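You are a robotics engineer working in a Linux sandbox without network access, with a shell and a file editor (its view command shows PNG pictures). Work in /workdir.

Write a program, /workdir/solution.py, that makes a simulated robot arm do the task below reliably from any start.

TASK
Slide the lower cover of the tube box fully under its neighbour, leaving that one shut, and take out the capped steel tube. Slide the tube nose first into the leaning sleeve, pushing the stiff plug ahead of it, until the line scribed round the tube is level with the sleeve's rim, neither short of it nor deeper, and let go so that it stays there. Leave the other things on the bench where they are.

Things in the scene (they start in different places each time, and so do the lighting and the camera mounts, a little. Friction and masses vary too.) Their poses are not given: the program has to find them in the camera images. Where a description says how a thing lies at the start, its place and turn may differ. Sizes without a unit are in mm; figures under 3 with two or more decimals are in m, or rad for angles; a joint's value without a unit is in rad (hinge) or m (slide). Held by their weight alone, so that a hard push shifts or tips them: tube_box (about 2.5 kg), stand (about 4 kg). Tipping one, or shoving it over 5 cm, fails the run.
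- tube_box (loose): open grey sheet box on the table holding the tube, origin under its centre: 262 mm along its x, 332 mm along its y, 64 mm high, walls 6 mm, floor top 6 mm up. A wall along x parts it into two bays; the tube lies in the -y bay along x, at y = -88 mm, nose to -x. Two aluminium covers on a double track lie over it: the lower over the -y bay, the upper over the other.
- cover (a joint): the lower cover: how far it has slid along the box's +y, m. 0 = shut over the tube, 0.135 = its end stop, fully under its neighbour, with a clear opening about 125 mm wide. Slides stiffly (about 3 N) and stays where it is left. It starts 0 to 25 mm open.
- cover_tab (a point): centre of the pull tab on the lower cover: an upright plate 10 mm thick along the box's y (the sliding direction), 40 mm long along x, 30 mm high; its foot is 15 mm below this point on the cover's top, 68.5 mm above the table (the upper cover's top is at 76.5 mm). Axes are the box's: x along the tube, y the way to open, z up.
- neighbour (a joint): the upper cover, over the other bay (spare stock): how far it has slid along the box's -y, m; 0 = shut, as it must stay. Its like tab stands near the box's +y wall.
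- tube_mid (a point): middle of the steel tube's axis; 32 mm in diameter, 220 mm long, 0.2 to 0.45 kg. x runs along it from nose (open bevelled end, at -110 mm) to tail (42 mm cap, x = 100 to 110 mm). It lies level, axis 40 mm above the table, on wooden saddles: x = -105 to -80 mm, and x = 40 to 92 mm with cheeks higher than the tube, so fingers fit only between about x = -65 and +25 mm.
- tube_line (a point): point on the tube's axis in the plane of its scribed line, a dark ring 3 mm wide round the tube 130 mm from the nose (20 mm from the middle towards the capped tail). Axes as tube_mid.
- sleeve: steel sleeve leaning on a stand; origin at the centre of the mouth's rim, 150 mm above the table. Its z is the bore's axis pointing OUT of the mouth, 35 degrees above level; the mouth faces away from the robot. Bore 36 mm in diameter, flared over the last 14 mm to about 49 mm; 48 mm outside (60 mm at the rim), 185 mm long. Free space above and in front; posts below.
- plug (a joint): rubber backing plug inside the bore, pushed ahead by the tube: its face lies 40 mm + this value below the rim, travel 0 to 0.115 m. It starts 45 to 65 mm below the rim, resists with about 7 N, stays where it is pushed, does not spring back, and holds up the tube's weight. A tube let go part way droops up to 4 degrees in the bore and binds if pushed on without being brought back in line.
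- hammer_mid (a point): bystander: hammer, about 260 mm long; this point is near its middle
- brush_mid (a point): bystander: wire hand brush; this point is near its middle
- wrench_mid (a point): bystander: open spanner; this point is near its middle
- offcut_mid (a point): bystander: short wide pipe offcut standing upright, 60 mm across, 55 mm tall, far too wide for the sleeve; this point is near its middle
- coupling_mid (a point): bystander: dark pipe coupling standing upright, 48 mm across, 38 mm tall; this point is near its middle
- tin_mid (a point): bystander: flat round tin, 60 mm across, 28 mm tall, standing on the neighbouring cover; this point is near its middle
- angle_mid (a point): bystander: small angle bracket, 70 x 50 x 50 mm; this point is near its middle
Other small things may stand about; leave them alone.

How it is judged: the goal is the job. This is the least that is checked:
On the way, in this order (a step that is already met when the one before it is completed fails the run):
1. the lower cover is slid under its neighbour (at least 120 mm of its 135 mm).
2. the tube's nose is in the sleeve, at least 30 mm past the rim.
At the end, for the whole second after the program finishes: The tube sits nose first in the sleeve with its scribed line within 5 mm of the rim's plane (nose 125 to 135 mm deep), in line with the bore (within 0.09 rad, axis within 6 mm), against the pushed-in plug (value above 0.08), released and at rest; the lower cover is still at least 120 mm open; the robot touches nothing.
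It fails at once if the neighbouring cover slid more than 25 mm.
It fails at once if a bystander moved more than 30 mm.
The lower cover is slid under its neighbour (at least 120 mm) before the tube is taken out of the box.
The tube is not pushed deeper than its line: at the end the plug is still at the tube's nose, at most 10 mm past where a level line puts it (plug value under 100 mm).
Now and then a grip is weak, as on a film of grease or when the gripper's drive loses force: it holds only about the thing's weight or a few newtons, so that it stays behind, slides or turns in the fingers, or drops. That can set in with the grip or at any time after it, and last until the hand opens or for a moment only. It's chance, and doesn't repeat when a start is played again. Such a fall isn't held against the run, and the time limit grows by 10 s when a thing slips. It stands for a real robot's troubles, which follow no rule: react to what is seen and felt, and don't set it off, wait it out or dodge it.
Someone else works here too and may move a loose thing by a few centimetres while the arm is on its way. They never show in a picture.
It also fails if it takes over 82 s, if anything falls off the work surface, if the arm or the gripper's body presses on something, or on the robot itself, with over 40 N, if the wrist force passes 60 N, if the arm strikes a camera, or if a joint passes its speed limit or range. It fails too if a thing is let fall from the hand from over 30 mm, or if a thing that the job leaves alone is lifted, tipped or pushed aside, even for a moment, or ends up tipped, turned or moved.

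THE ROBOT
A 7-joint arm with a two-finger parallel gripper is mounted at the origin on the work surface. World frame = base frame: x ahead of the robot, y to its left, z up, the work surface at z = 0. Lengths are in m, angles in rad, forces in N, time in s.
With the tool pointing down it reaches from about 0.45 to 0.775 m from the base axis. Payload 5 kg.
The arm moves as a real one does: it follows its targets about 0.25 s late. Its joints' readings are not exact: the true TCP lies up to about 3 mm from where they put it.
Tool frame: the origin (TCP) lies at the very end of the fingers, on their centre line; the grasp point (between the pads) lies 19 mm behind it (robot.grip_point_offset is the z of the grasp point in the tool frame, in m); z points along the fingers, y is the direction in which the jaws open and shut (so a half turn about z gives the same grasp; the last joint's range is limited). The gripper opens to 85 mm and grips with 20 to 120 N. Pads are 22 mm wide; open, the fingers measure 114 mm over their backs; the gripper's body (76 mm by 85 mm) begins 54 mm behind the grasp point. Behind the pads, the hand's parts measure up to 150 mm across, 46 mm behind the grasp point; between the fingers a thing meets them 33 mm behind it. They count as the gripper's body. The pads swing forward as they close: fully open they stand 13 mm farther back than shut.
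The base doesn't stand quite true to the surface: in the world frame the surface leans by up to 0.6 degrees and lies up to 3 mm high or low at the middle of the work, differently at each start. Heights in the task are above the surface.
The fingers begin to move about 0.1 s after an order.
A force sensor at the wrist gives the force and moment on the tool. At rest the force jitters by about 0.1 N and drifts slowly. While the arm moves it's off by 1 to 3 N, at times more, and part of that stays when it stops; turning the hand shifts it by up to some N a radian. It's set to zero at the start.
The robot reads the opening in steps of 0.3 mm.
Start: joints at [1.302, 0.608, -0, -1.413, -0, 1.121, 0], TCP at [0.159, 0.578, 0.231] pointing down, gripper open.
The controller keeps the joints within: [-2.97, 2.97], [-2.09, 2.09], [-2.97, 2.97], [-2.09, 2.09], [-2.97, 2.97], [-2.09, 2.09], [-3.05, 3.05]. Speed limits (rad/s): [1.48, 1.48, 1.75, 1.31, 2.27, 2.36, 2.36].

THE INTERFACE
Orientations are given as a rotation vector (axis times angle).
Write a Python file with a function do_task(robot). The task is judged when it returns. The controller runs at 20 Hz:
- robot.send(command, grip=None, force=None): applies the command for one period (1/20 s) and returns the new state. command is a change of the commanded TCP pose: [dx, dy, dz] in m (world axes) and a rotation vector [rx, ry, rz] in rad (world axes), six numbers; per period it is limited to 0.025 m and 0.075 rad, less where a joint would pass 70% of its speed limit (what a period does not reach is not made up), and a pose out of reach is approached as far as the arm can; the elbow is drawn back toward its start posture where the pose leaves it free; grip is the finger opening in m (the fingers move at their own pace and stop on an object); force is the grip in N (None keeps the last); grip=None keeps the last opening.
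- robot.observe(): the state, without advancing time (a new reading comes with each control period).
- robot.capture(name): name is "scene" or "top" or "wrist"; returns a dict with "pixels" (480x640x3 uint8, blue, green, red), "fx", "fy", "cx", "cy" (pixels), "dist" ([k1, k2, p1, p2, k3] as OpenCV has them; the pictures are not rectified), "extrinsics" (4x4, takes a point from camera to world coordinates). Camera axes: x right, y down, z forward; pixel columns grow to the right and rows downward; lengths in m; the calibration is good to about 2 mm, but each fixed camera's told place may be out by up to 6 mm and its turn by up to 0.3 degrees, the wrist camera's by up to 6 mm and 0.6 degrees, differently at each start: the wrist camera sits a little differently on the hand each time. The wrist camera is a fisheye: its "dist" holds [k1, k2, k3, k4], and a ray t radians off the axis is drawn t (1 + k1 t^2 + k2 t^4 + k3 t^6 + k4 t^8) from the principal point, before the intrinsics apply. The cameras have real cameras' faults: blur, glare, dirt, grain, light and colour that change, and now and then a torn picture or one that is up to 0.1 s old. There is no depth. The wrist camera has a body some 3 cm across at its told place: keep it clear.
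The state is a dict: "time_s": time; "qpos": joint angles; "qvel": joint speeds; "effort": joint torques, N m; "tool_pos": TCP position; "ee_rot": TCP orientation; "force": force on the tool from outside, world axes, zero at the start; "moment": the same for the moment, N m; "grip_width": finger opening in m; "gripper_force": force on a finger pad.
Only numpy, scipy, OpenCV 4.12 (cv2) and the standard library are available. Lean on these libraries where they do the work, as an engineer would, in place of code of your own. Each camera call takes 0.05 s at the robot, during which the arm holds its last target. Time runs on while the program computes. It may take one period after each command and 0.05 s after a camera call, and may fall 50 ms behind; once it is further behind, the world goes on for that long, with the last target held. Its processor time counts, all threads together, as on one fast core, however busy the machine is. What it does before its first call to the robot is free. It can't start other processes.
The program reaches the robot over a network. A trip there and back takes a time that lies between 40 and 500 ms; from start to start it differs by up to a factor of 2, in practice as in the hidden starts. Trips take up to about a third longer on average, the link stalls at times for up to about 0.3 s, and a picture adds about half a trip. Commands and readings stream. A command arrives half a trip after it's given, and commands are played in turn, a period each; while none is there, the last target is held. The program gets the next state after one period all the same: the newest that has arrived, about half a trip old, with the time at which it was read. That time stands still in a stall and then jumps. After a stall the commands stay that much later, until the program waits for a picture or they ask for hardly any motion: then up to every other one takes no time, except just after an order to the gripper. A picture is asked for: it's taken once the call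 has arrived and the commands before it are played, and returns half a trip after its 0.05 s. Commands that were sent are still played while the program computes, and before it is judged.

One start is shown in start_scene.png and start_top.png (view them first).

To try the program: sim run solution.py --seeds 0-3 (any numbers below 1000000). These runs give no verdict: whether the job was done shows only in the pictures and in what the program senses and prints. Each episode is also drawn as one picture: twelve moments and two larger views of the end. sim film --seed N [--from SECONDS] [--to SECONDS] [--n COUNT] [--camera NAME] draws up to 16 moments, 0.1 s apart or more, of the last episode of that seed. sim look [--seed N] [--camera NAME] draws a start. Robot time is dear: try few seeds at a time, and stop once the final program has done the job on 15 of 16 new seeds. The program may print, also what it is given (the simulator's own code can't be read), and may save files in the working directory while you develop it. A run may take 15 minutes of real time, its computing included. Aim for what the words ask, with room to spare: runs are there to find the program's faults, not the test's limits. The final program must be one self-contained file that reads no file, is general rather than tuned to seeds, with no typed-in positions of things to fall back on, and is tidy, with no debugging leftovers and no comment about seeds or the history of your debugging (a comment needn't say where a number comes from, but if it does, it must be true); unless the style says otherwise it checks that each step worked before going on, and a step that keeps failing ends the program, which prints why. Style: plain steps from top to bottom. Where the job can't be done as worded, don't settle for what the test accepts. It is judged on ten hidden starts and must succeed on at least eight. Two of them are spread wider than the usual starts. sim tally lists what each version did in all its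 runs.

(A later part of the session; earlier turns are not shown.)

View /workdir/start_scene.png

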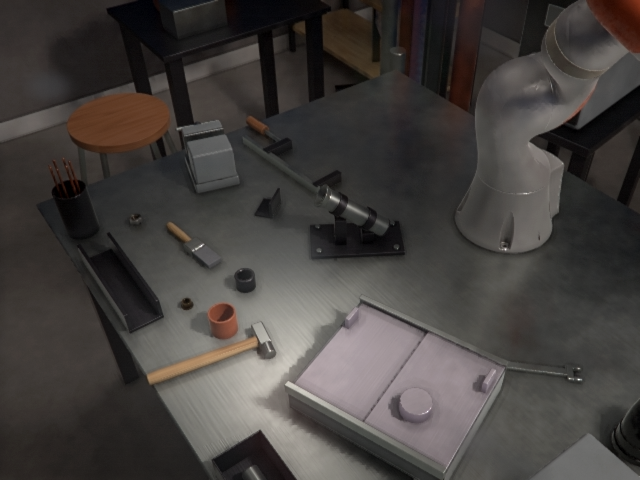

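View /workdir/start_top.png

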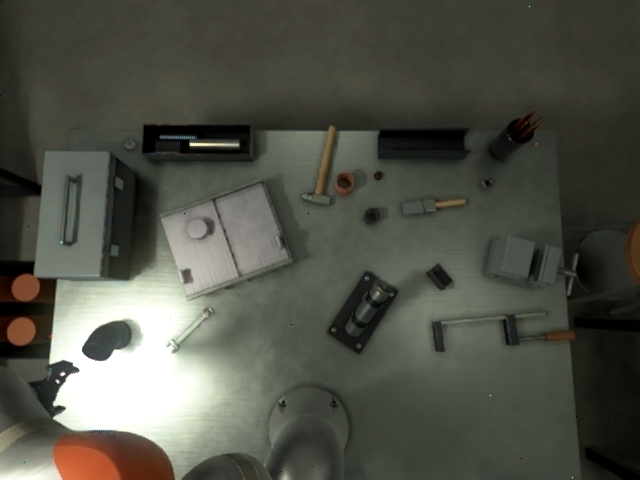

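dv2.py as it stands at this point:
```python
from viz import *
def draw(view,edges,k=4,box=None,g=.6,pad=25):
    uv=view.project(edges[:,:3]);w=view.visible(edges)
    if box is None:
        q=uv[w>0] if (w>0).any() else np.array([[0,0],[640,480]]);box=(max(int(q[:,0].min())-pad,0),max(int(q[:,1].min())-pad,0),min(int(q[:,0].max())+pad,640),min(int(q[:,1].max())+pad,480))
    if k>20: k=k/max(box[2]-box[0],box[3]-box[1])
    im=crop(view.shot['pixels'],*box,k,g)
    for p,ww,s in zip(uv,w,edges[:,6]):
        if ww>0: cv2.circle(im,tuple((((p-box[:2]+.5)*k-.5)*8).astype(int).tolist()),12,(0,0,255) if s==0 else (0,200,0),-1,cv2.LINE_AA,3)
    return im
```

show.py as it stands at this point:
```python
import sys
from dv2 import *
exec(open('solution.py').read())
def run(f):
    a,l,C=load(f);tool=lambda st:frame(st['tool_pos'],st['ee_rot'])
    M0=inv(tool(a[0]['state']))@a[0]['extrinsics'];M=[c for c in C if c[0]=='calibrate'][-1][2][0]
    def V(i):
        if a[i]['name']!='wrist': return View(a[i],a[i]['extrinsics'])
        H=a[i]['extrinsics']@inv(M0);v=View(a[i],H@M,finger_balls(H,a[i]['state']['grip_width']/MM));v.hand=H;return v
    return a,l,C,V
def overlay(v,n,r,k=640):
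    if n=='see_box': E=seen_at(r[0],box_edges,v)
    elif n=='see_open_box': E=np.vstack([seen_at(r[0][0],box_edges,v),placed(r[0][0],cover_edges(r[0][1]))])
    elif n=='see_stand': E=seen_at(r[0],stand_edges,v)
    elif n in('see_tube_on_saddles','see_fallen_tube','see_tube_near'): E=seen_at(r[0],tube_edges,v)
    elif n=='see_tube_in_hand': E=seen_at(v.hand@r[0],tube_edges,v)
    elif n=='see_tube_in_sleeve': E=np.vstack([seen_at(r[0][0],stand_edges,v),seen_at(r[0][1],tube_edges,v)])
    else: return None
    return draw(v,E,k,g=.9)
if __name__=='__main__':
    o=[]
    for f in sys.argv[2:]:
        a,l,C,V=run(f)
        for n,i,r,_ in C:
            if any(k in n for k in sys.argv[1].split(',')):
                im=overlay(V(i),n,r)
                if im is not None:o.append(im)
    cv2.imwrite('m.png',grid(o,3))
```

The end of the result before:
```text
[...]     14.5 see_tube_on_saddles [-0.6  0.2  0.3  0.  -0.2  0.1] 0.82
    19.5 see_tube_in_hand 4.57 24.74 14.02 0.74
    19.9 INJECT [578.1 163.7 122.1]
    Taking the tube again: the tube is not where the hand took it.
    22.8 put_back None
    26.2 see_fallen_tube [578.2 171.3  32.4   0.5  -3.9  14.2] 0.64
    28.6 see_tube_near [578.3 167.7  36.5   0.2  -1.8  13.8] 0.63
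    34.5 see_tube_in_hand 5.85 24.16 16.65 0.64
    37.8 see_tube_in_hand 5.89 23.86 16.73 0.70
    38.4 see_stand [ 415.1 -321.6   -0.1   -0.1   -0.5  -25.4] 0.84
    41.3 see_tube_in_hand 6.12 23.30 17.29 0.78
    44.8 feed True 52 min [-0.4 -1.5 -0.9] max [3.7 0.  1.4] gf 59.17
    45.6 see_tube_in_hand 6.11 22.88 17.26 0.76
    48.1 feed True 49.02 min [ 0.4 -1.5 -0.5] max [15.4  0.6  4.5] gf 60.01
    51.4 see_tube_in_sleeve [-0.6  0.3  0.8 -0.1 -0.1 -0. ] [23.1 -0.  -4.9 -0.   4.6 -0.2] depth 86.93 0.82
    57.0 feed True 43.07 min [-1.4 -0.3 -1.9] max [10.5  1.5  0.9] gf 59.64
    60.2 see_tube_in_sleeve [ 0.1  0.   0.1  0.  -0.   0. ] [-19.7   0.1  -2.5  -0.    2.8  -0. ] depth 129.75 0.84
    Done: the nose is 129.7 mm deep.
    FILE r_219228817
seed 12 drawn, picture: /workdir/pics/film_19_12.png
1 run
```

```bash
cd /workdir; python3 - <<'E'
from show import *
o=[]
for f in ('r_219095622','r_219147464'):
    a,l,C,V=run(f);o+=[c['pixels'] for c in a[-2:]]
    for s,c,k in l[-24::2]: print('%.2f'%s['time_s'],(s['tool_pos']*1e3).round(),s['force'].round(1),s['moment'].round(2),round(s['grip_width']*1e3,1))
    if f=='r_219095622':
      for s,c,k in l[::2]:
        if 17<s['time_s']<21: print('   %.2f'%s['time_s'],(s['tool_pos']*1e3).round(),s['force'].round(1),round(s['grip_width']*1e3,1),round(s['gripper_force'],1))
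cv2.imwrite('m.png',grid(o,2))
E
```

View /workdir/m.png

```text
31.88 [ 476. -110.   59.] [1.8 0.6 0.1] [-0.18 -0.16 -0.01] 50.1
31.98 [ 476. -110.   55.] [1.9 0.6 0.2] [-0.19 -0.15 -0.  ] 50.1
32.08 [ 476. -109.   51.] [5.2 7.4 4.2] [ 0.75 -0.48 -0.28] 50.1
32.17 [ 476. -109.   47.] [4.6 6.4 3.7] [ 0.65 -0.45 -0.25] 50.1
32.28 [ 476. -109.   42.] [4.6 6.4 3.6] [ 0.59 -0.44 -0.24] 50.1
32.38 [ 476. -109.   37.] [4.7 6.6 3.3] [ 0.56 -0.45 -0.24] 50.1
32.48 [ 476. -109.   32.] [4.9 6.8 3.3] [ 0.53 -0.45 -0.24] 50.1
32.58 [ 476. -109.   27.] [5.1 6.3 3.7] [ 0.45 -0.41 -0.2 ] 50.1
32.68 [ 476. -109.   23.] [5.3 6.8 3.9] [ 0.38 -0.41 -0.2 ] 50.1
32.68 [ 476. -109.   23.] [5.3 6.8 3.9] [ 0.38 -0.41 -0.2 ] 50.1
32.88 [ 476. -109.   14.] [5.4 6.3 2.9] [ 0.33 -0.42 -0.17] 50.1
32.98 [ 476. -109.   10.] [ 5.9  7.1 16.7] [ 0.26  0.38 -0.14] 50.1
   17.04 [558. 130.  46.] [0.6 1.2 0.1] 50.1 0.0
   17.14 [558. 130.  42.] [0.4 0.9 0.6] 50.1 0.0
   17.23 [558. 130.  37.] [0.7 1.1 0.5] 50.1 0.0
   17.34 [558. 130.  33.] [0.5 0.8 0.1] 50.1 0.0
   17.44 [558. 130.  30.] [0.9 0.8 0.1] 50.1 0.0
   17.54 [558. 130.  29.] [0.6 1.1 0. ] 50.1 0.0
   17.64 [558. 130.  28.] [0.6 1.  0.1] 50.1 0.0
   17.74 [558. 130.  28.] [0.7 0.9 0.2] 50.1 0.0
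   17.84 [558. 130.  27.] [0.9 1.  0.2] 50.1 0.0
   17.94 [558. 130.  27.] [0.8 0.9 0.1] 49.5 0.0
   18.04 [558. 130.  27.] [0.7 0.9 0.1] 35.6 0.0
   18.14 [558. 130.  27.] [0.4 0.4 6.5] 30.2 58.8
   18.24 [558. 130.  27.] [0.5 0.3 6.5] 30.2 58.8
   18.33 [558. 130.  27.] [0.5 0.4 6.6] 30.2 58.8
   18.43 [558. 130.  27.] [0.5 0.4 6.7] 30.2 58.8
   18.54 [558. 130.  28.] [0.7 0.8 0.6] 30.2 59.1
   18.64 [558. 130.  28.] [ 0.4  0.8 -2.5] 31.2 25.9
   18.74 [558. 130.  30.] [ 0.6  0.9 -1.7] 31.5 16.6
   18.83 [558. 130.  33.] [1.5 0.9 0.9] 30.2 50.8
   18.94 [558. 130.  35.] [ 0.4  0.9 -2. ] 29.9 62.6
   19.03 [558. 130.  37.] [ 0.8  1.1 -2.5] 29.9 62.6
   19.14 [558. 130.  41.] [ 0.4  1.3 -3.2] 29.9 62.6
   19.24 [558. 130.  48.] [ 0.9  0.8 -2.9] 29.9 62.6
   19.33 [558. 130.  56.] [ 0.7  1.1 -3.1] 29.9 62.6
   19.44 [558. 130.  69.] [ 1.1  1.4 -2.1] 29.9 62.6
   19.52 [558. 130.  80.] [ 0.   0.6 -1.9] 29.9 62.6
   19.64 [558. 130.  94.] [ 0.5  1.  -1.2] 29.9 62.6
   19.73 [558. 130. 103.] [ 1.2  1.6 -1.9] 29.9 62.6
   19.84 [558. 130. 110.] [ 0.8  1.2 -1. ] 29.9 62.6
   19.93 [558. 130. 113.] [ 0.6  0.7 -1.8] 29.9 62.6
   20.04 [558. 130. 116.] [ 0.6  0.8 -2.1] 29.9 62.6
   20.14 [558. 130. 116.] [ 0.8  1.2 -2.2] 29.9 62.6
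   20.59 [558. 130. 117.] [ 0.8  0.9 -2. ] 29.9 62.6
   20.68 [558. 130. 117.] [ 0.6  1.  -2. ] 29.9 62.6
   20.79 [558. 130. 117.] [ 0.8  0.8 -2.8] 29.9 62.6
   20.89 [558. 130. 120.] [ 0.5  0.5 -3.5] 29.9 62.6
   20.99 [558. 130. 128.] [ 0.7  0.8 -3.3] 29.9 62.6
33.44 [ 626. -246.  115.] [-0.5  1.5  0.4] [-0.08 -0.24  0.01] 50.1
33.54 [ 625. -246.  100.] [-0.6  0.8  0.6] [-0.08 -0.25  0.  ] 50.1
33.64 [ 625. -246.   87.] [-0.7  1.  -0.2] [-0.08 -0.25  0.01] 50.1
33.74 [ 625. -246.   75.] [-0.7  1.1 -0.7] [-0.09 -0.25  0.01] 50.1
33.84 [ 625. -246.   67.] [-0.5  1.   0. ] [-0.07 -0.26  0.01] 50.1
33.94 [ 625. -246.   61.] [-0.5  1.3  0.2] [-0.08 -0.25  0.02] 50.1
34.04 [ 625. -246.   58.] [-0.6  0.8  0.4] [-0.06 -0.25  0.01] 50.1
34.14 [ 625. -246.   54.] [-0.4  0.6  0.5] [-0.08 -0.25 -0.  ] 50.1
34.24 [ 625. -246.   49.] [-1.1  1.   0.5] [-0.07 -0.25  0.01] 50.1
34.34 [ 625. -246.   45.] [-0.8  1.   0.5] [-0.07 -0.24  0.02] 50.1
34.44 [ 625. -246.   40.] [-0.7  1.2  0.3] [-0.08 -0.25  0.01] 50.1
34.54 [ 625. -246.   35.] [-0.4  1.1  0.9] [-0.08 -0.23  0.01] 50.1
```

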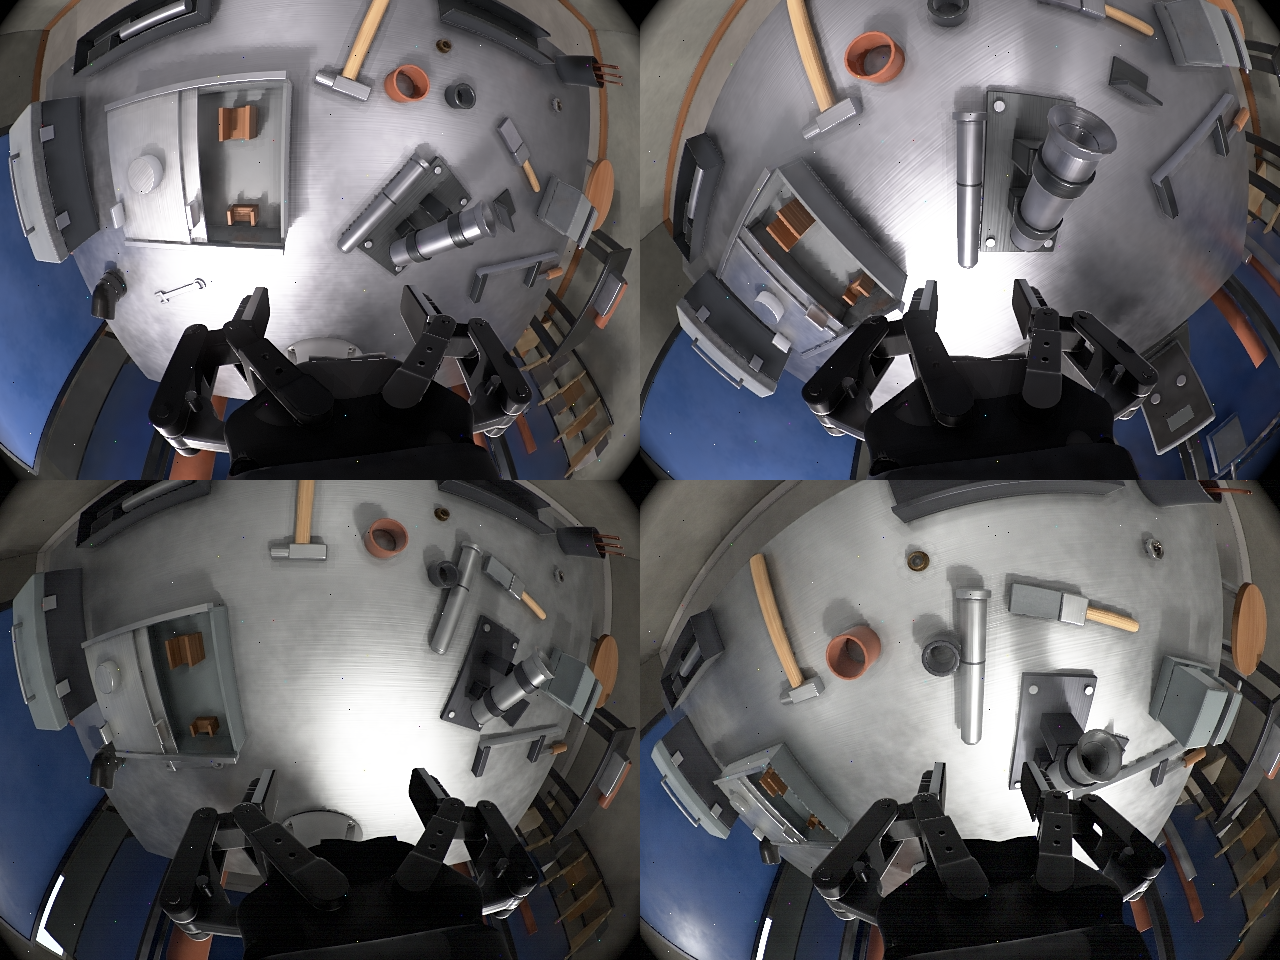

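```bash
cd /workdir; cat >> wrap.py <<'E'
_task2 = do_task
def do_task(robot):
    try: _task2(robot)
    finally:
        d = [(round(s['time_s'], 1), round(s['gripper_force'])) for (p, _, _), (s, _, _) in zip(_R[0].log, _R[0].log[1:]) if 26 < s['grip_width'] / MM < 33 and 26 < p['grip_width'] / MM < 33 and s['gripper_force'] < 50]
        print('DIPS', d[:14])
E
cat solution.py wrap.py > dev.py; sim run dev.py --seeds 13-22 > run1.txt; grep -v -e 'see_box' -e box_has -e survey -e picture run1.txt | cut -c1-170
```

```text
seed 13: ran (52.38 s, 5.11 s of it while the program computed)
  peaks (forces smoothed over 0.04 s; joint_speed as a share of its limit): {'wrist_N': 9.95, 'joint_speed': 0.57}; upsets: ['stand was moved 32 mm at 24.5 s']
  printed:
    4.4 calibrate [ 0.7 -3.5  3.8] 0.77
    14.1 see_open_box [529.  217.6  -1.3   0.2  -0.2   4.1] 134.47 0.71
    14.5 see_tube_on_saddles [-3.  -0.2 -0.   0.  -0.1  0.1] 0.76
    19.7 see_tube_in_hand 4.09 24.67 11.64 0.74
    22.9 see_tube_in_hand 4.05 24.49 11.70 0.75
    23.4 see_stand [ 579.3 -345.6   -2.5   -0.     0.   -26.5] 0.87
    23.7 scene 6.95 0.63 0.70
    26.0 see_tube_in_hand 4.19 24.46 11.87 0.78
    26.5 scene 36.70 0.44 0.82
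    28.8 see_tube_in_hand 4.05 24.47 11.70 0.77
    29.3 see_stand [ 587.2 -376.3   -1.2   -0.1   -0.   -26.3] 0.89
    29.9 scene 8.69 0.72 0.72
    32.0 see_tube_in_hand 4.24 24.40 11.84 0.78
    32.6 scene 0.62 0.30 0.82
    35.5 feed True 52 min [-0.9 -0.9 -0.8] max [1.5 0.5 0.8] gf 61.73
    36.1 scene 0.57 0.17 0.82
    36.4 see_tube_in_hand 4.23 24.37 11.77 0.77
    38.6 feed True 47.00 min [-0.4 -0.9 -0. ] max [6.9 1.7 0.8] gf 61.97
    42.0 see_tube_in_sleeve [-2.5 -2.  -1.8 -0.1 -0.  -0.2] [27.7 -0.3 -5.6 -0.   4.8 -0.1] depth 82.32 0.85
    47.8 feed True 47.68 min [-2.4 -0.5 -2.9] max [9.8 0.9 0.7] gf 59.82
    51.0 see_tube_in_sleeve [ 0.1 -0.1  0.3 -0.1 -0.  -0. ] [-19.8   0.2  -2.3  -0.    3.4  -0.1] depth 129.88 0.87
    Done: the nose is 129.9 mm deep.
    FILE r_219352778
    DIPS [(17.5, 26), (17.6, 24), (17.6, 23), (17.7, 23), (17.7, 23), (17.8, 23), (17.8, 22), (17.9, 22)]
seed 14: ran (44.43 s, 4.13 s of it while the program computed)
  peaks (forces smoothed over 0.04 s; joint_speed as a share of its limit): {'wrist_N': 11.95, 'joint_speed': 0.61}
  printed:
    4.4 calibrate [ 3.2 -2.   1.9] 0.77
    13.5 see_open_box [517.5  75.7  -2.1   0.7  -0.   13.4] 136.63 0.74
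    13.8 see_tube_on_saddles [ 2.   1.4  1.6  0.  -0.2 -0. ] 0.80
    18.9 see_tube_in_hand 4.71 24.83 14.07 0.70
    21.6 see_tube_in_hand 4.77 24.72 14.16 0.71
    22.1 see_stand [ 552.6 -291.4   -0.9   -0.1   -0.3  -23.6] 0.81
    22.6 scene 10.70 0.29 0.71
    24.6 see_tube_in_hand 4.97 24.39 14.51 0.70
    25.1 scene 1.42 0.34 0.80
    28.1 feed True 52 min [-0.4 -0.6 -1.3] max [1.4 0.7 1.1] gf 59.37
    28.6 scene 1.29 0.17 0.81
    28.8 see_tube_in_hand 5.06 24.04 14.53 0.75
    31.2 feed True 47.84 min [ 0.2 -0.4  0.4] max [13.7  1.2  2.9] gf 60.01
    34.3 see_tube_in_sleeve [-0.5 -0.1  0.1 -0.1 -0.2 -0.1] [25.   0.1 -4.9 -0.   5.  -0.2] depth 85.09 0.81
    40.1 feed True 44.91 min [-1.3 -0.7 -1.6] max [13.   0.5  1.3] gf 59.68
    43.1 see_tube_in_sleeve [ 0.2 -0.   0.2 -0.  -0.  -0. ] [-19.4   0.2  -2.    0.    2.8   0.1] depth 129.42 0.82
    Done: the nose is 129.4 mm deep.
    FILE r_219339905
    DIPS [(40.3, 7)]
seed 15: ran (47.24 s, 4.67 s of it while the program computed)
  peaks (forces smoothed over 0.04 s; joint_speed as a share of its limit): {'wrist_N': 10.23, 'joint_speed': 0.68}
  printed:
    4.6 calibrate [-0.7  4.8  4.4] 0.70
    14.2 see_open_box [594.9 280.8  -1.6   1.    0.1  17.1] 135.30 0.68
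    14.5 see_tube_on_saddles [-0.7  0.5  0.8  0.  -0.2  0.1] 0.79
    19.6 see_tube_in_hand 3.70 24.71 13.98 0.71
    23.9 see_tube_in_hand 3.72 24.59 14.09 0.78
    24.6 see_stand [ 447.9 -257.3   -5.9    0.3    0.2  -14.5] 0.80
    25.1 scene 8.31 0.57 0.71
    27.3 see_tube_in_hand 4.01 24.07 14.48 0.70
    27.8 scene 1.61 0.22 0.78
    30.8 feed True 52 min [-0.6 -1.4 -0.4] max [1.9 0.3 1.8] gf 59.46
    31.4 scene 1.43 0.29 0.74
    31.6 see_tube_in_hand 4.01 23.81 14.42 0.65
    34.0 feed True 46.88 min [ 0.2 -1.2  0.9] max [10.2  1.5  2.2] gf 59.88
    37.0 see_tube_in_sleeve [-1.8 -0.1  0.1  0.2  0.1 -0.1] [24.7 -0.5 -5.4  0.   4.9  0. ] depth 85.42 0.63
    42.7 feed True 44.58 min [-1.8 -0.5 -1.9] max [10.4  0.9  0.3] gf 59.60
    45.9 see_tube_in_sleeve [-0.1  0.1 -0.1  0.1  0.  -0. ] [-19.3   0.3  -2.5  -0.    2.8  -0. ] depth 129.36 0.82
    Done: the nose is 129.4 mm deep.
    FILE r_219343710
    DIPS [(42.9, 0)]
seed 16: ran (44.89 s, 4.43 s of it while the program computed)
  peaks (forces smoothed over 0.04 s; joint_speed as a share of its limit): {'wrist_N': 9.91, 'joint_speed': 0.51}; upsets: ['stand was moved 20 mm at 7.8 s']
  printed:
    4.9 calibrate [3.4 0.5 4.2] 0.77
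    13.5 see_open_box [532.3 155.9  -0.3   0.6   0.1  -9. ] 135.62 0.77
    13.8 see_tube_on_saddles [ 1.8  1.4  1.5  0.  -0.2  0. ] 0.78
    18.9 see_tube_in_hand 4.51 24.76 14.36 0.72
    21.3 see_tube_in_hand 4.41 24.81 14.37 0.73
    21.8 see_stand [ 564.5 -253.4    1.8   -0.2   -0.1  -25.1] 0.83
    22.4 scene 10.92 0.37 0.65
    24.6 see_tube_in_hand 4.65 24.49 14.54 0.74
    25.1 scene 0.71 0.20 0.69
    28.1 feed True 52 min [-0.7 -0.3 -1.2] max [0.3 0.6 0.5] gf 59.40
    28.7 scene 0.94 0.15 0.71
    29.0 see_tube_in_hand 4.66 24.31 14.57 0.81
    31.4 feed True 47.37 min [-0.6 -0.5 -0.2] max [10.5  0.7  1.6] gf 59.83
    34.5 see_tube_in_sleeve [-1.3 -1.2  0.3 -0.2  0.  -0.1] [24.8  0.4 -5.3 -0.   4.8 -0. ] depth 85.26 0.85
    40.3 feed True 44.74 min [-2.  -0.5 -2.9] max [10.   1.   0.6] gf 61.84
    43.5 see_tube_in_sleeve [-0.  -0.1  0.  -0.1  0.   0. ] [-20.   -0.1  -2.   -0.    3.8  -0. ] depth 130.05 0.86
    Done: the nose is 130.1 mm deep.
    FILE r_219342323
    DIPS [(37.5, 21), (37.6, 19), (37.6, 18), (37.7, 18), (37.7, 18), (37.7, 18), (37.7, 18), (37.7, 18), (37.9, 18), (38.0, 18), (40.5, 9)]
seed 17: ran (48.88 s, 4.26 s of it while the program computed)
  peaks (forces smoothed over 0.04 s; joint_speed as a share of its limit): {'wrist_N': 11.21, 'joint_speed': 0.6}
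  printed:
    4.3 calibrate [-3.1  0.4  4.6] 0.75
    14.0 see_open_box [569.8 279.8   2.    0.4  -0.2   6.4] 134.51 0.84
    14.3 see_tube_on_saddles [ 1.6 -0.2 -0.2 -0.  -0.3 -0. ] 0.79
    19.8 see_tube_in_hand 4.71 24.63 13.84 0.76
    22.9 see_tube_in_hand 4.71 24.68 13.82 0.81
    23.5 see_stand [ 441.6 -221.2   -2.2    0.1   -0.1  -31.9] 0.88
    24.1 scene 3.19 0.28 0.72
    26.7 see_tube_in_hand 4.86 24.55 14.07 0.67
    27.3 scene 4.17 0.21 0.80
    30.9 feed True 52 min [-0.7 -0.8 -1.2] max [0.8 0.4 1. ] gf 59.41
    31.8 scene 4.07 0.22 0.81
    32.0 see_tube_in_hand 4.89 24.22 14.05 0.71
    34.4 feed True 47.67 min [ 0.1 -0.9  0.4] max [10.2  0.4  3.4] gf 60.03
    37.9 see_tube_in_sleeve [-1.5  0.   0.4  0.1  0.1  0. ] [24.4 -0.3 -5.4 -0.   4.7 -0.1] depth 85.65 0.79
    44.0 feed True 44.35 min [-2.1 -0.4 -2.1] max [11.3  0.7  0.8] gf 59.61
    47.5 see_tube_in_sleeve [-0.   0.1 -0.   0.1  0.   0. ] [-19.9   0.6  -2.6   0.    3.1   0. ] depth 129.97 0.81
    Done: the nose is 130.0 mm deep.
    FILE r_219411685
    DIPS [(34.6, 10), (44.3, 7)]
seed 18: ran (61.08 s, 9.59 s of it while the program computed)
  peaks (forces smoothed over 0.04 s; joint_speed as a share of its limit): {'wrist_N': 12.0, 'joint_speed': 0.59}; upsets: ['stand was moved 35 mm at 29.5 s']
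  printed:
    4.8 calibrate [ 4.  -1.4  4.9] 0.61
    14.3 see_open_box [524.4 153.    1.5   0.3  -0.3   6.4] 134.73 0.74
    14.6 see_tube_on_saddles [ 4.8  0.2 -0.1 -0.  -0.3 -0. ] 0.61
    20.0 see_tube_in_hand 4.44 24.64 14.03 0.60
    22.9 see_tube_in_hand 4.45 24.65 13.98 0.60
    23.4 see_stand [ 448.5 -252.4   -0.3    0.2   -0.2  -39.2] 0.70
    24.0 scene 10.91 0.38 0.66
    26.8 see_tube_in_hand 4.51 24.71 13.85 0.51
    27.5 scene 3.42 0.39 0.73
    30.0 feed False 52 min [-0.7 -0.8 -1.1] max [14.4  0.4  1.5] gf 59.97
    30.6 see_tube_in_hand 4.48 24.11 13.93 0.50
    31.2 see_tube_in_hand 4.56 24.67 13.99 0.55
    33.8 see_tube_in_hand 4.54 24.70 13.72 0.55
    37.0 see_tube_in_hand 4.44 24.64 14.06 0.55
    37.5 see_stand [ 426.  -217.4   -0.7    0.2   -0.2  -39.3] 0.70
    38.1 scene 9.61 1.02 0.67
    40.7 see_tube_in_hand 4.54 24.66 13.99 0.56
    41.2 scene 2.02 0.39 0.76
    44.2 feed True 52 min [-0.7 -0.4 -0.8] max [0.2 0.3 0.3] gf 59.43
    44.7 scene 1.75 0.34 0.75
    45.6 see_tube_in_hand 4.54 24.71 13.89 0.59
    47.9 feed True 47.39 min [-0.4 -1.1 -0.4] max [9.1 0.6 1.2] gf 59.78
    51.0 see_tube_in_sleeve [-0.6 -0.1 -0.1  0.1 -0.1 -0.2] [24.8  0.3 -4.6  0.   4.2  0. ] depth 85.25 0.74
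    56.7 feed True 44.75 min [-1.6 -0.3 -2. ] max [11.   0.6  1.7] gf 59.89
    59.7 see_tube_in_sleeve [ 0.  0.  0.  0. -0. -0.] [-20.5   0.1  -1.9  -0.    3.4  -0.1] depth 130.49 0.62
    Done: the nose is 130.5 mm deep.
    FILE r_219434920
    DIPS []
seed 19: ran (44.98 s, 4.76 s of it while the program computed)
  peaks (forces smoothed over 0.04 s; joint_speed as a share of its limit): {'wrist_N': 10.89, 'joint_speed': 0.53}
  printed:
    4.6 calibrate [2.3 2.3 1. ] 0.78
    13.1 see_open_box [477.7 291.8  -0.8   1.1  -0.5   7.3] 136.26 0.80
    13.4 see_tube_on_saddles [-1.   1.3  1.3 -0.  -0.3 -0.1] 0.79
    18.7 see_tube_in_hand 4.95 24.76 14.48 0.67
    21.8 see_tube_in_hand 4.86 24.76 14.43 0.74
    22.3 see_stand [ 606.1 -285.5   -1.9    0.1   -0.4  -20.3] 0.81
    22.8 scene 5.41 0.43 0.72
    25.2 see_tube_in_hand 5.15 24.45 14.71 0.68
    25.8 scene 4.86 0.21 0.81
    28.6 feed True 52 min [-0.5 -0.5 -0.4] max [0.3 0.5 0.4] gf 59.48
    29.3 scene 4.78 0.18 0.79
    29.5 see_tube_in_hand 5.13 24.43 14.75 0.72
    31.6 feed True 47.47 min [-0.3 -0.6 -0.4] max [7.4 1.  0.5] gf 59.70
    34.8 see_tube_in_sleeve [-0.4 -0.2 -0.5  0.  -0.2  0. ] [24.7  0.3 -4.9 -0.   4.9 -0.2] depth 85.32 0.85
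    40.5 feed True 44.68 min [-2.2 -0.1 -2.2] max [10.9  1.1  1. ] gf 59.75
    43.6 see_tube_in_sleeve [ 0.   0.   0.1 -0.  -0.1 -0. ] [-19.8   0.1  -1.9  -0.    3.8  -0.1] depth 129.81 0.81
    Done: the nose is 129.8 mm deep.
    FILE r_219408394
    DIPS [(31.8, 9), (40.7, 7)]
seed 20: ran (44.31 s, 4.45 s of it while the program computed)
  peaks (forces smoothed over 0.04 s; joint_speed as a share of its limit): {'wrist_N': 9.1, 'joint_speed': 0.42}; upsets: ['stand was moved 26 mm at 6.4 s']
  printed:
    5.2 calibrate [ 0.  -0.8  3.1] 0.81
    13.4 see_open_box [532.5 124.3  -1.1   0.2  -0.2 -19.7] 134.83 0.78
    13.6 see_tube_on_saddles [-0.3  0.6  0.  -0.  -0.3 -0.1] 0.86
    18.7 see_tube_in_hand 4.16 24.80 14.31 0.72
    21.1 see_tube_in_hand 4.21 24.51 14.48 0.75
    21.6 see_stand [ 418.9 -239.2   -0.4   -0.     0.   -14.4] 0.87
    22.1 scene 4.97 0.74 0.67
    24.4 see_tube_in_hand 4.36 24.47 14.58 0.75
    24.9 scene 0.64 0.39 0.77
    27.8 feed True 52 min [-0.  -0.4 -0.6] max [0.7 0.5 0.7] gf 59.51
    28.4 scene 1.09 0.33 0.75
    28.6 see_tube_in_hand 4.34 24.52 14.50 0.69
    31.0 feed True 47.11 min [0.3 0.1 0.4] max [10.5  1.9  2.5] gf 60.03
    34.1 see_tube_in_sleeve [-0.6 -0.1  1.  -0.1 -0.   0.2] [23.7 -0.  -5.3 -0.   4.6 -0.1] depth 86.40 0.84
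    39.8 feed True 43.60 min [-2.   0.3 -2.3] max [ 9.3  1.2 -0.1] gf 59.63
    43.0 see_tube_in_sleeve [-0.2 -0.1 -0.4 -0.1 -0.1 -0. ] [-19.4   0.2  -2.3  -0.    3.   -0.1] depth 129.38 0.86
    Done: the nose is 129.4 mm deep.
    FILE r_219418981
    DIPS [(31.2, 10)]
seed 21: ran (46.92 s, 4.37 s of it while the program computed)
  peaks (forces smoothed over 0.04 s; joint_speed as a share of its limit): {'wrist_N': 10.72, 'joint_speed': 0.53}
  printed:
    5.1 calibrate [-1.4 -0.6  2.5] 0.78
    14.1 see_open_box [584.8 205.8  -2.9   0.5   0.3  -8.7] 136.48 0.81
    14.4 see_tube_on_saddles [ 1.6  1.1  2.   0.  -0.2  0. ] 0.82
    19.9 see_tube_in_hand 4.36 24.79 14.16 0.69
    23.2 see_tube_in_hand 4.43 24.72 14.07 0.73
    23.6 see_stand [ 571.9 -378.     1.1   -0.3    0.1  -17.1] 0.85
    24.1 scene 3.76 0.78 0.49
    26.5 see_tube_in_hand 4.50 24.49 14.35 0.71
    27.1 scene 1.13 0.32 0.63
    30.0 feed True 52 min [-0.7 -0.5 -0.9] max [0.9 0.5 0.3] gf 59.55
    30.6 scene 1.19 0.22 0.54
    30.9 see_tube_in_hand 4.53 24.49 14.44 0.73
    33.2 feed True 46.73 min [-0.2 -0.1 -0.5] max [9.5 2.4 0.9] gf 59.98
    36.4 see_tube_in_sleeve [-1.9 -1.1  0.2 -0.4  0.1 -0.2] [25.3  0.3 -5.4 -0.   5.2 -0.2] depth 84.81 0.85
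    42.3 feed True 45.19 min [-2.4 -0.4 -2.6] max [10.8  1.6 -0.1] gf 59.76
    45.6 see_tube_in_sleeve [ 0.  -0.2  0.2 -0.1  0.  -0.1] [-20.1   0.3  -2.1  -0.    3.8  -0.2] depth 130.15 0.84
    Done: the nose is 130.1 mm deep.
    FILE r_219487106
    DIPS []
seed 22: ran (46.7 s, 4.41 s of it while the program computed)
  peaks (forces smoothed over 0.04 s; joint_speed as a share of its limit): {'wrist_N': 10.42, 'joint_speed': 0.59}
  printed:
    4.5 calibrate [ 2.9 -1.2 -0.6] 0.75
    14.4 see_open_box [496.3 194.8  -4.8   0.7  -0.1  12.9] 136.59 0.79
    14.7 see_tube_on_saddles [-1.4  1.2  2.   0.  -0.1  0. ] 0.79
    20.0 see_tube_in_hand 5.24 24.38 14.65 0.71
    22.9 see_tube_in_hand 5.23 24.48 14.50 0.74
    23.5 see_stand [ 453.7 -137.3   -2.    -0.2   -0.2  -24. ] 0.82
    24.2 scene 10.23 0.49 0.67
    26.3 see_tube_in_hand 5.42 24.21 14.68 0.80
    26.9 scene 1.17 0.36 0.77
    29.9 feed True 52 min [-0.4 -0.7 -1. ] max [0.6 0.3 0.4] gf 59.54
    30.4 scene 0.96 0.53 0.72
    30.7 see_tube_in_hand 5.45 24.06 14.75 0.80
    33.1 feed True 48.25 min [ 0.2 -0.7 -0.1] max [10.9  1.5  1.7] gf 59.99
    36.4 see_tube_in_sleeve [-1.6 -1.3 -0.  -0.2 -0.  -0.4] [24.9  0.  -5.6 -0.   5.  -0.1] depth 85.15 0.78
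    42.2 feed True 44.85 min [-1.8 -0.2 -2.9] max [10.2  1.6 -0.1] gf 59.74
    45.4 see_tube_in_sleeve [-0.  -0.1 -0.1 -0.1  0.  -0. ] [-20.1   0.1  -2.2  -0.    3.7  -0.2] depth 130.15 0.86
    Done: the nose is 130.2 mm deep.
    FILE r_219487787
    DIPS [(42.4, 35)]
10 run
```

```bash
cd /workdir; python3 - <<'E'
from show import *
a,l,C,V=run('r_219434920')
h=[c for c in C if c[0]=='see_tube_in_hand'];s=[c for c in C if c[0]=='see_tube_in_sleeve']
a2,l2,C2,V2=run('r_219343710');s2=[c for c in C2 if c[0]=='see_tube_in_sleeve']
o=[a[0]['pixels'],a[h[2][1]]['pixels'],a[h[3][1]]['pixels'],overlay(V(h[2][1]),h[2][0],h[2][2]),overlay(V(s[-1][1]),s[-1][0],s[-1][2]),overlay(V2(s2[0][1]),s2[0][0],s2[0][2])]
cv2.imwrite('m.png',grid(o,3))
E
sim film --seed 18 --from 28.6 --to 30.6 --n 12
```

View /workdir/m.png

```text
picture: /workdir/pics/part_1_18.png
```

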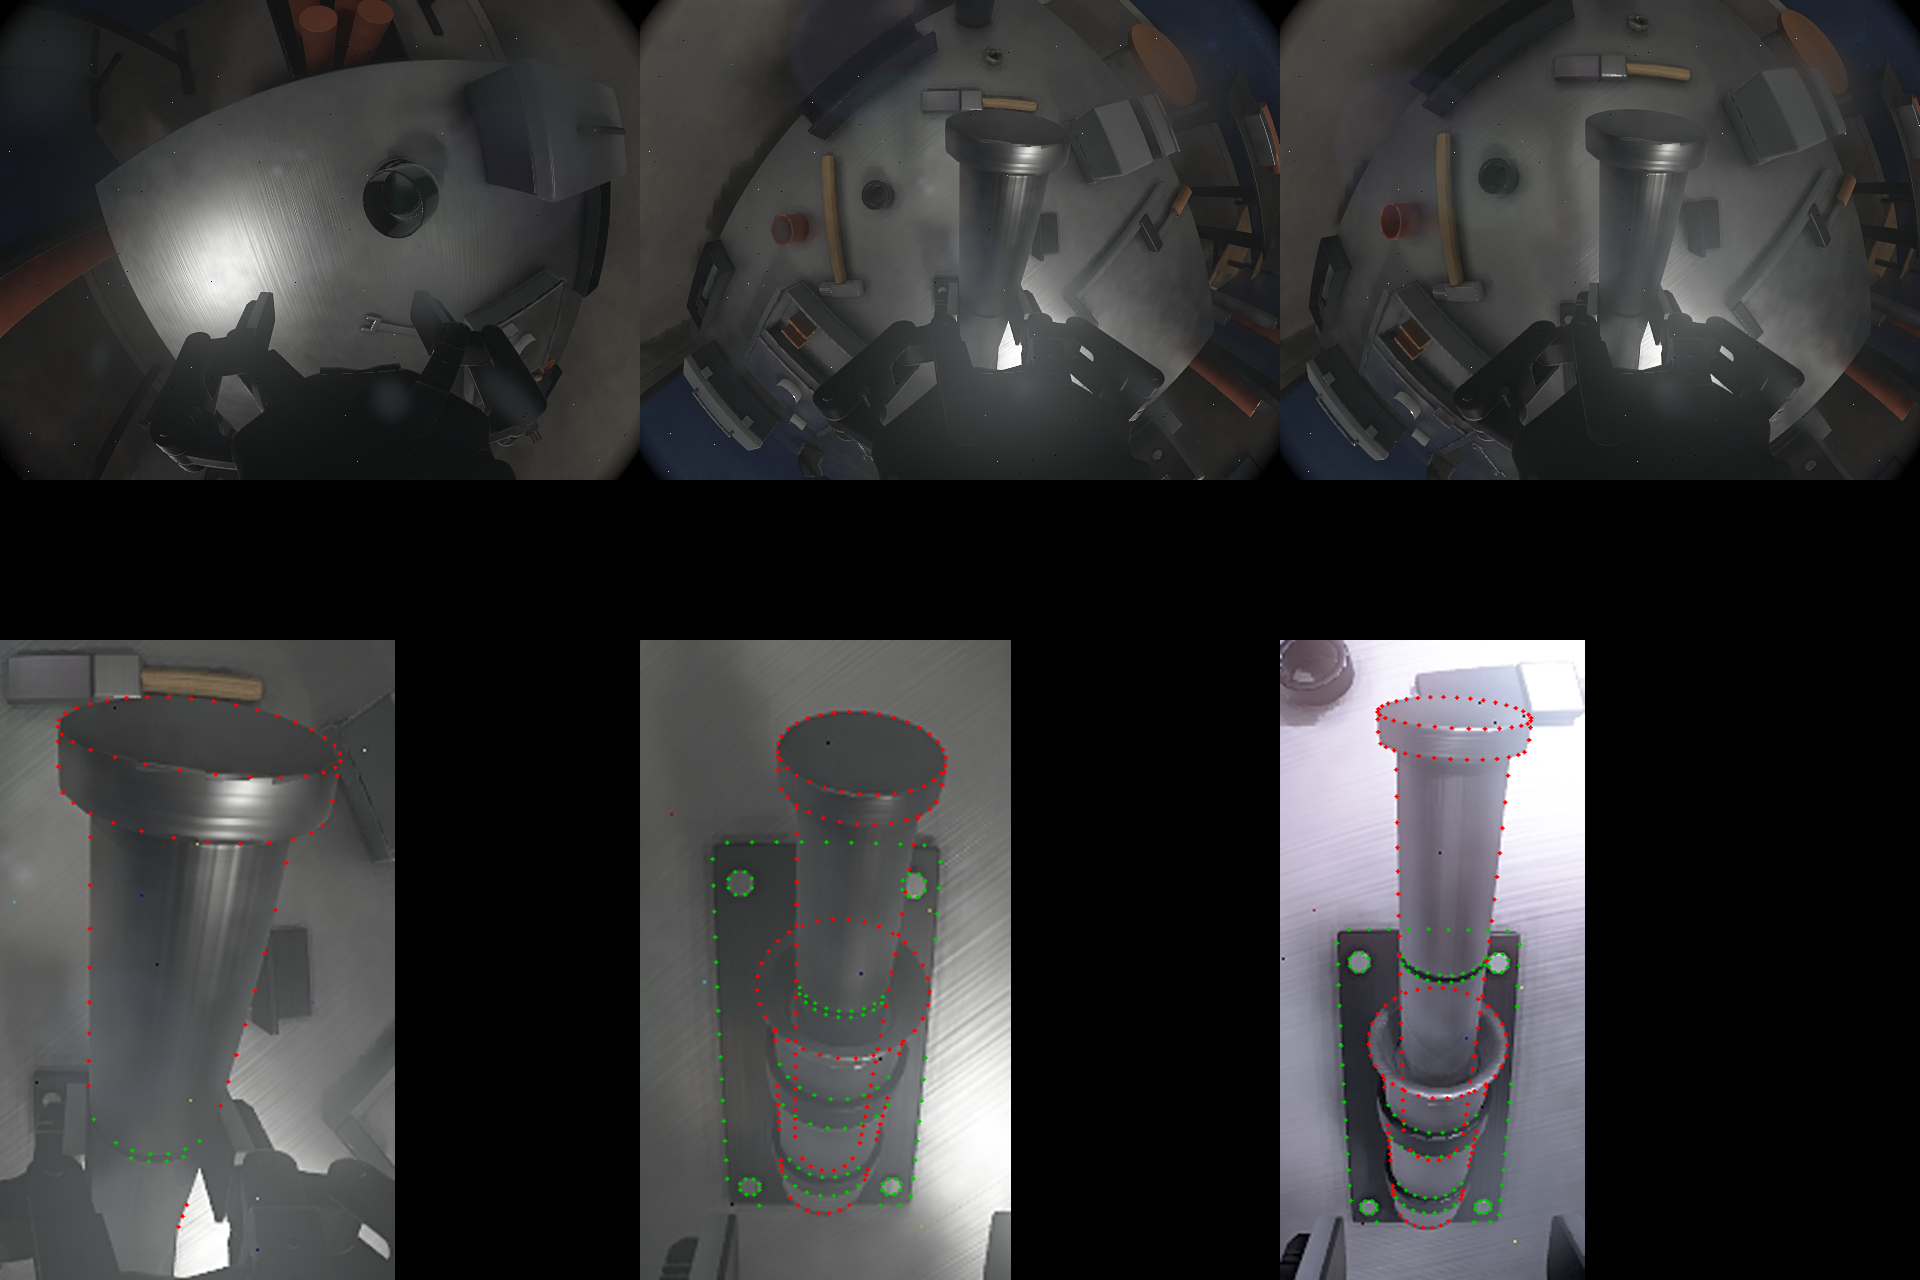

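```bash
cd /workdir; cat > t11.py <<'E'
import sys,glob
from dv2 import *
src=open('solution.py').read().replace("0.04 ** 2","KNEE ** 2")
exec(open('show.py').read().replace("open('solution.py').read()","src").split("if __name__")[0])
files=[f[5:-4] for f in sorted(glob.glob('data/r_219[3-4]*'))]
for KNEE in map(float,sys.argv[1:]):
  R={k:[] for k in('hand','handw','sl','slw','box','boxw','st','stw','sad','sadw')}
  for f in files:
    a,l,C,V=run(f)
    for n,i,r,args in C:
        v=V(i) if n.startswith('see') else None
        mk=lambda T:support([v],lambda _:seen_at(T,tube_marks,v))
        if n=='see_tube_in_hand':
            T=v.hand@r[0];R['hand'].append(mk(T))
            for d in (shift(10),shift(-10),turn('y',.15),turn('y',-.15),shift(25)):
                T2,q=see_tube(v,[T@d],(4,.5,3,.01,2,.2),1)
                if max(gap(T,T2))>3:R['handw'].append(q)
        if n=='see_tube_on_saddles':
            T=r[0];R['sad'].append(mk(T))
            for d in (12,-12,25):
                T2,q=see_tube(v,[T@shift(d)],(4,2,1.5,.01,.3,.5),1)
                if max(gap(T,T2))>3:R['sadw'].append(q)
        if n=='see_tube_in_sleeve':
            S,T=r[0];v=v.past(rod(S@SLEEVE,(-34,0,0),(-180,0,0),29));R['sl'].append(mk(T))
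            for d in (8,-8,-14,14):
                T2,q=see_tube(v,[T@shift(d)],(3,1.5,1.2,.01,1.5,1),1)
                if max(gap(T,T2))>3:R['slw'].append(q)
        for nn,k,m in(('see_box','box',box_edges),('see_stand','st',stand_edges)):
          if n==nn:
            T=r[0];R[k].append(refine([v],m,T,STANDING)[1])
            for d in (shift(25),shift(0,25),shift(-20,-20)):
                T2,q=refine([v],m,T@d,STANDING)
                if max(gap(T,T2))>5:R[k+'w'].append(q)
  print(KNEE)
  for k,x in R.items(): print('  ',k,len(x),np.percentile(x,[0,10,50,90,100]).round(2))
E
for k in 0.04 0.025 0.015; do python3 t11.py $k > k$k.txt & done; wait; paste k0.04.txt k0.025.txt k0.015.txt
```

```text
0.04	0.025	0.015
   hand 47 [0.5  0.56 0.72 0.78 0.81]	   hand 47 [0.6  0.65 0.77 0.82 0.85]	   hand 47 [0.7  0.73 0.81 0.85 0.86]
   handw 235 [0.04 0.15 0.26 0.4  0.62]	   handw 235 [0.07 0.19 0.31 0.43 0.65]	   handw 235 [0.11 0.26 0.38 0.47 0.68]
   sl 20 [0.62 0.74 0.83 0.87 0.89]	   sl 20 [0.7  0.82 0.87 0.9  0.92]	   sl 20 [0.76 0.86 0.9  0.92 0.94]
   slw 78 [0.05 0.11 0.22 0.33 0.38]	   slw 79 [0.09 0.15 0.26 0.39 0.44]	   slw 80 [0.13 0.18 0.33 0.46 0.51]
   box 30 [0.53 0.62 0.76 0.82 0.85]	   box 30 [0.6  0.68 0.82 0.87 0.89]	   box 30 [0.66 0.73 0.86 0.9  0.92]
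   boxw 90 [0.14 0.17 0.41 0.53 0.59]	   boxw 90 [0.18 0.24 0.47 0.6  0.65]	   boxw 90 [0.28 0.31 0.55 0.66 0.7 ]
   st 12 [0.55 0.67 0.77 0.82 0.85]	   st 12 [0.63 0.73 0.81 0.86 0.88]	   st 12 [0.69 0.74 0.84 0.88 0.9 ]
   stw 36 [0.09 0.12 0.18 0.23 0.25]	   stw 36 [0.12 0.16 0.23 0.29 0.31]	   stw 36 [0.17 0.22 0.31 0.36 0.39]
   sad 10 [0.61 0.74 0.79 0.82 0.86]	   sad 10 [0.71 0.81 0.84 0.87 0.89]	   sad 10 [0.79 0.85 0.87 0.89 0.91]
   sadw 30 [0.12 0.18 0.27 0.45 0.59]	   sadw 30 [0.19 0.25 0.34 0.53 0.62]	   sadw 30 [0.29 0.32 0.41 0.59 0.65]
```

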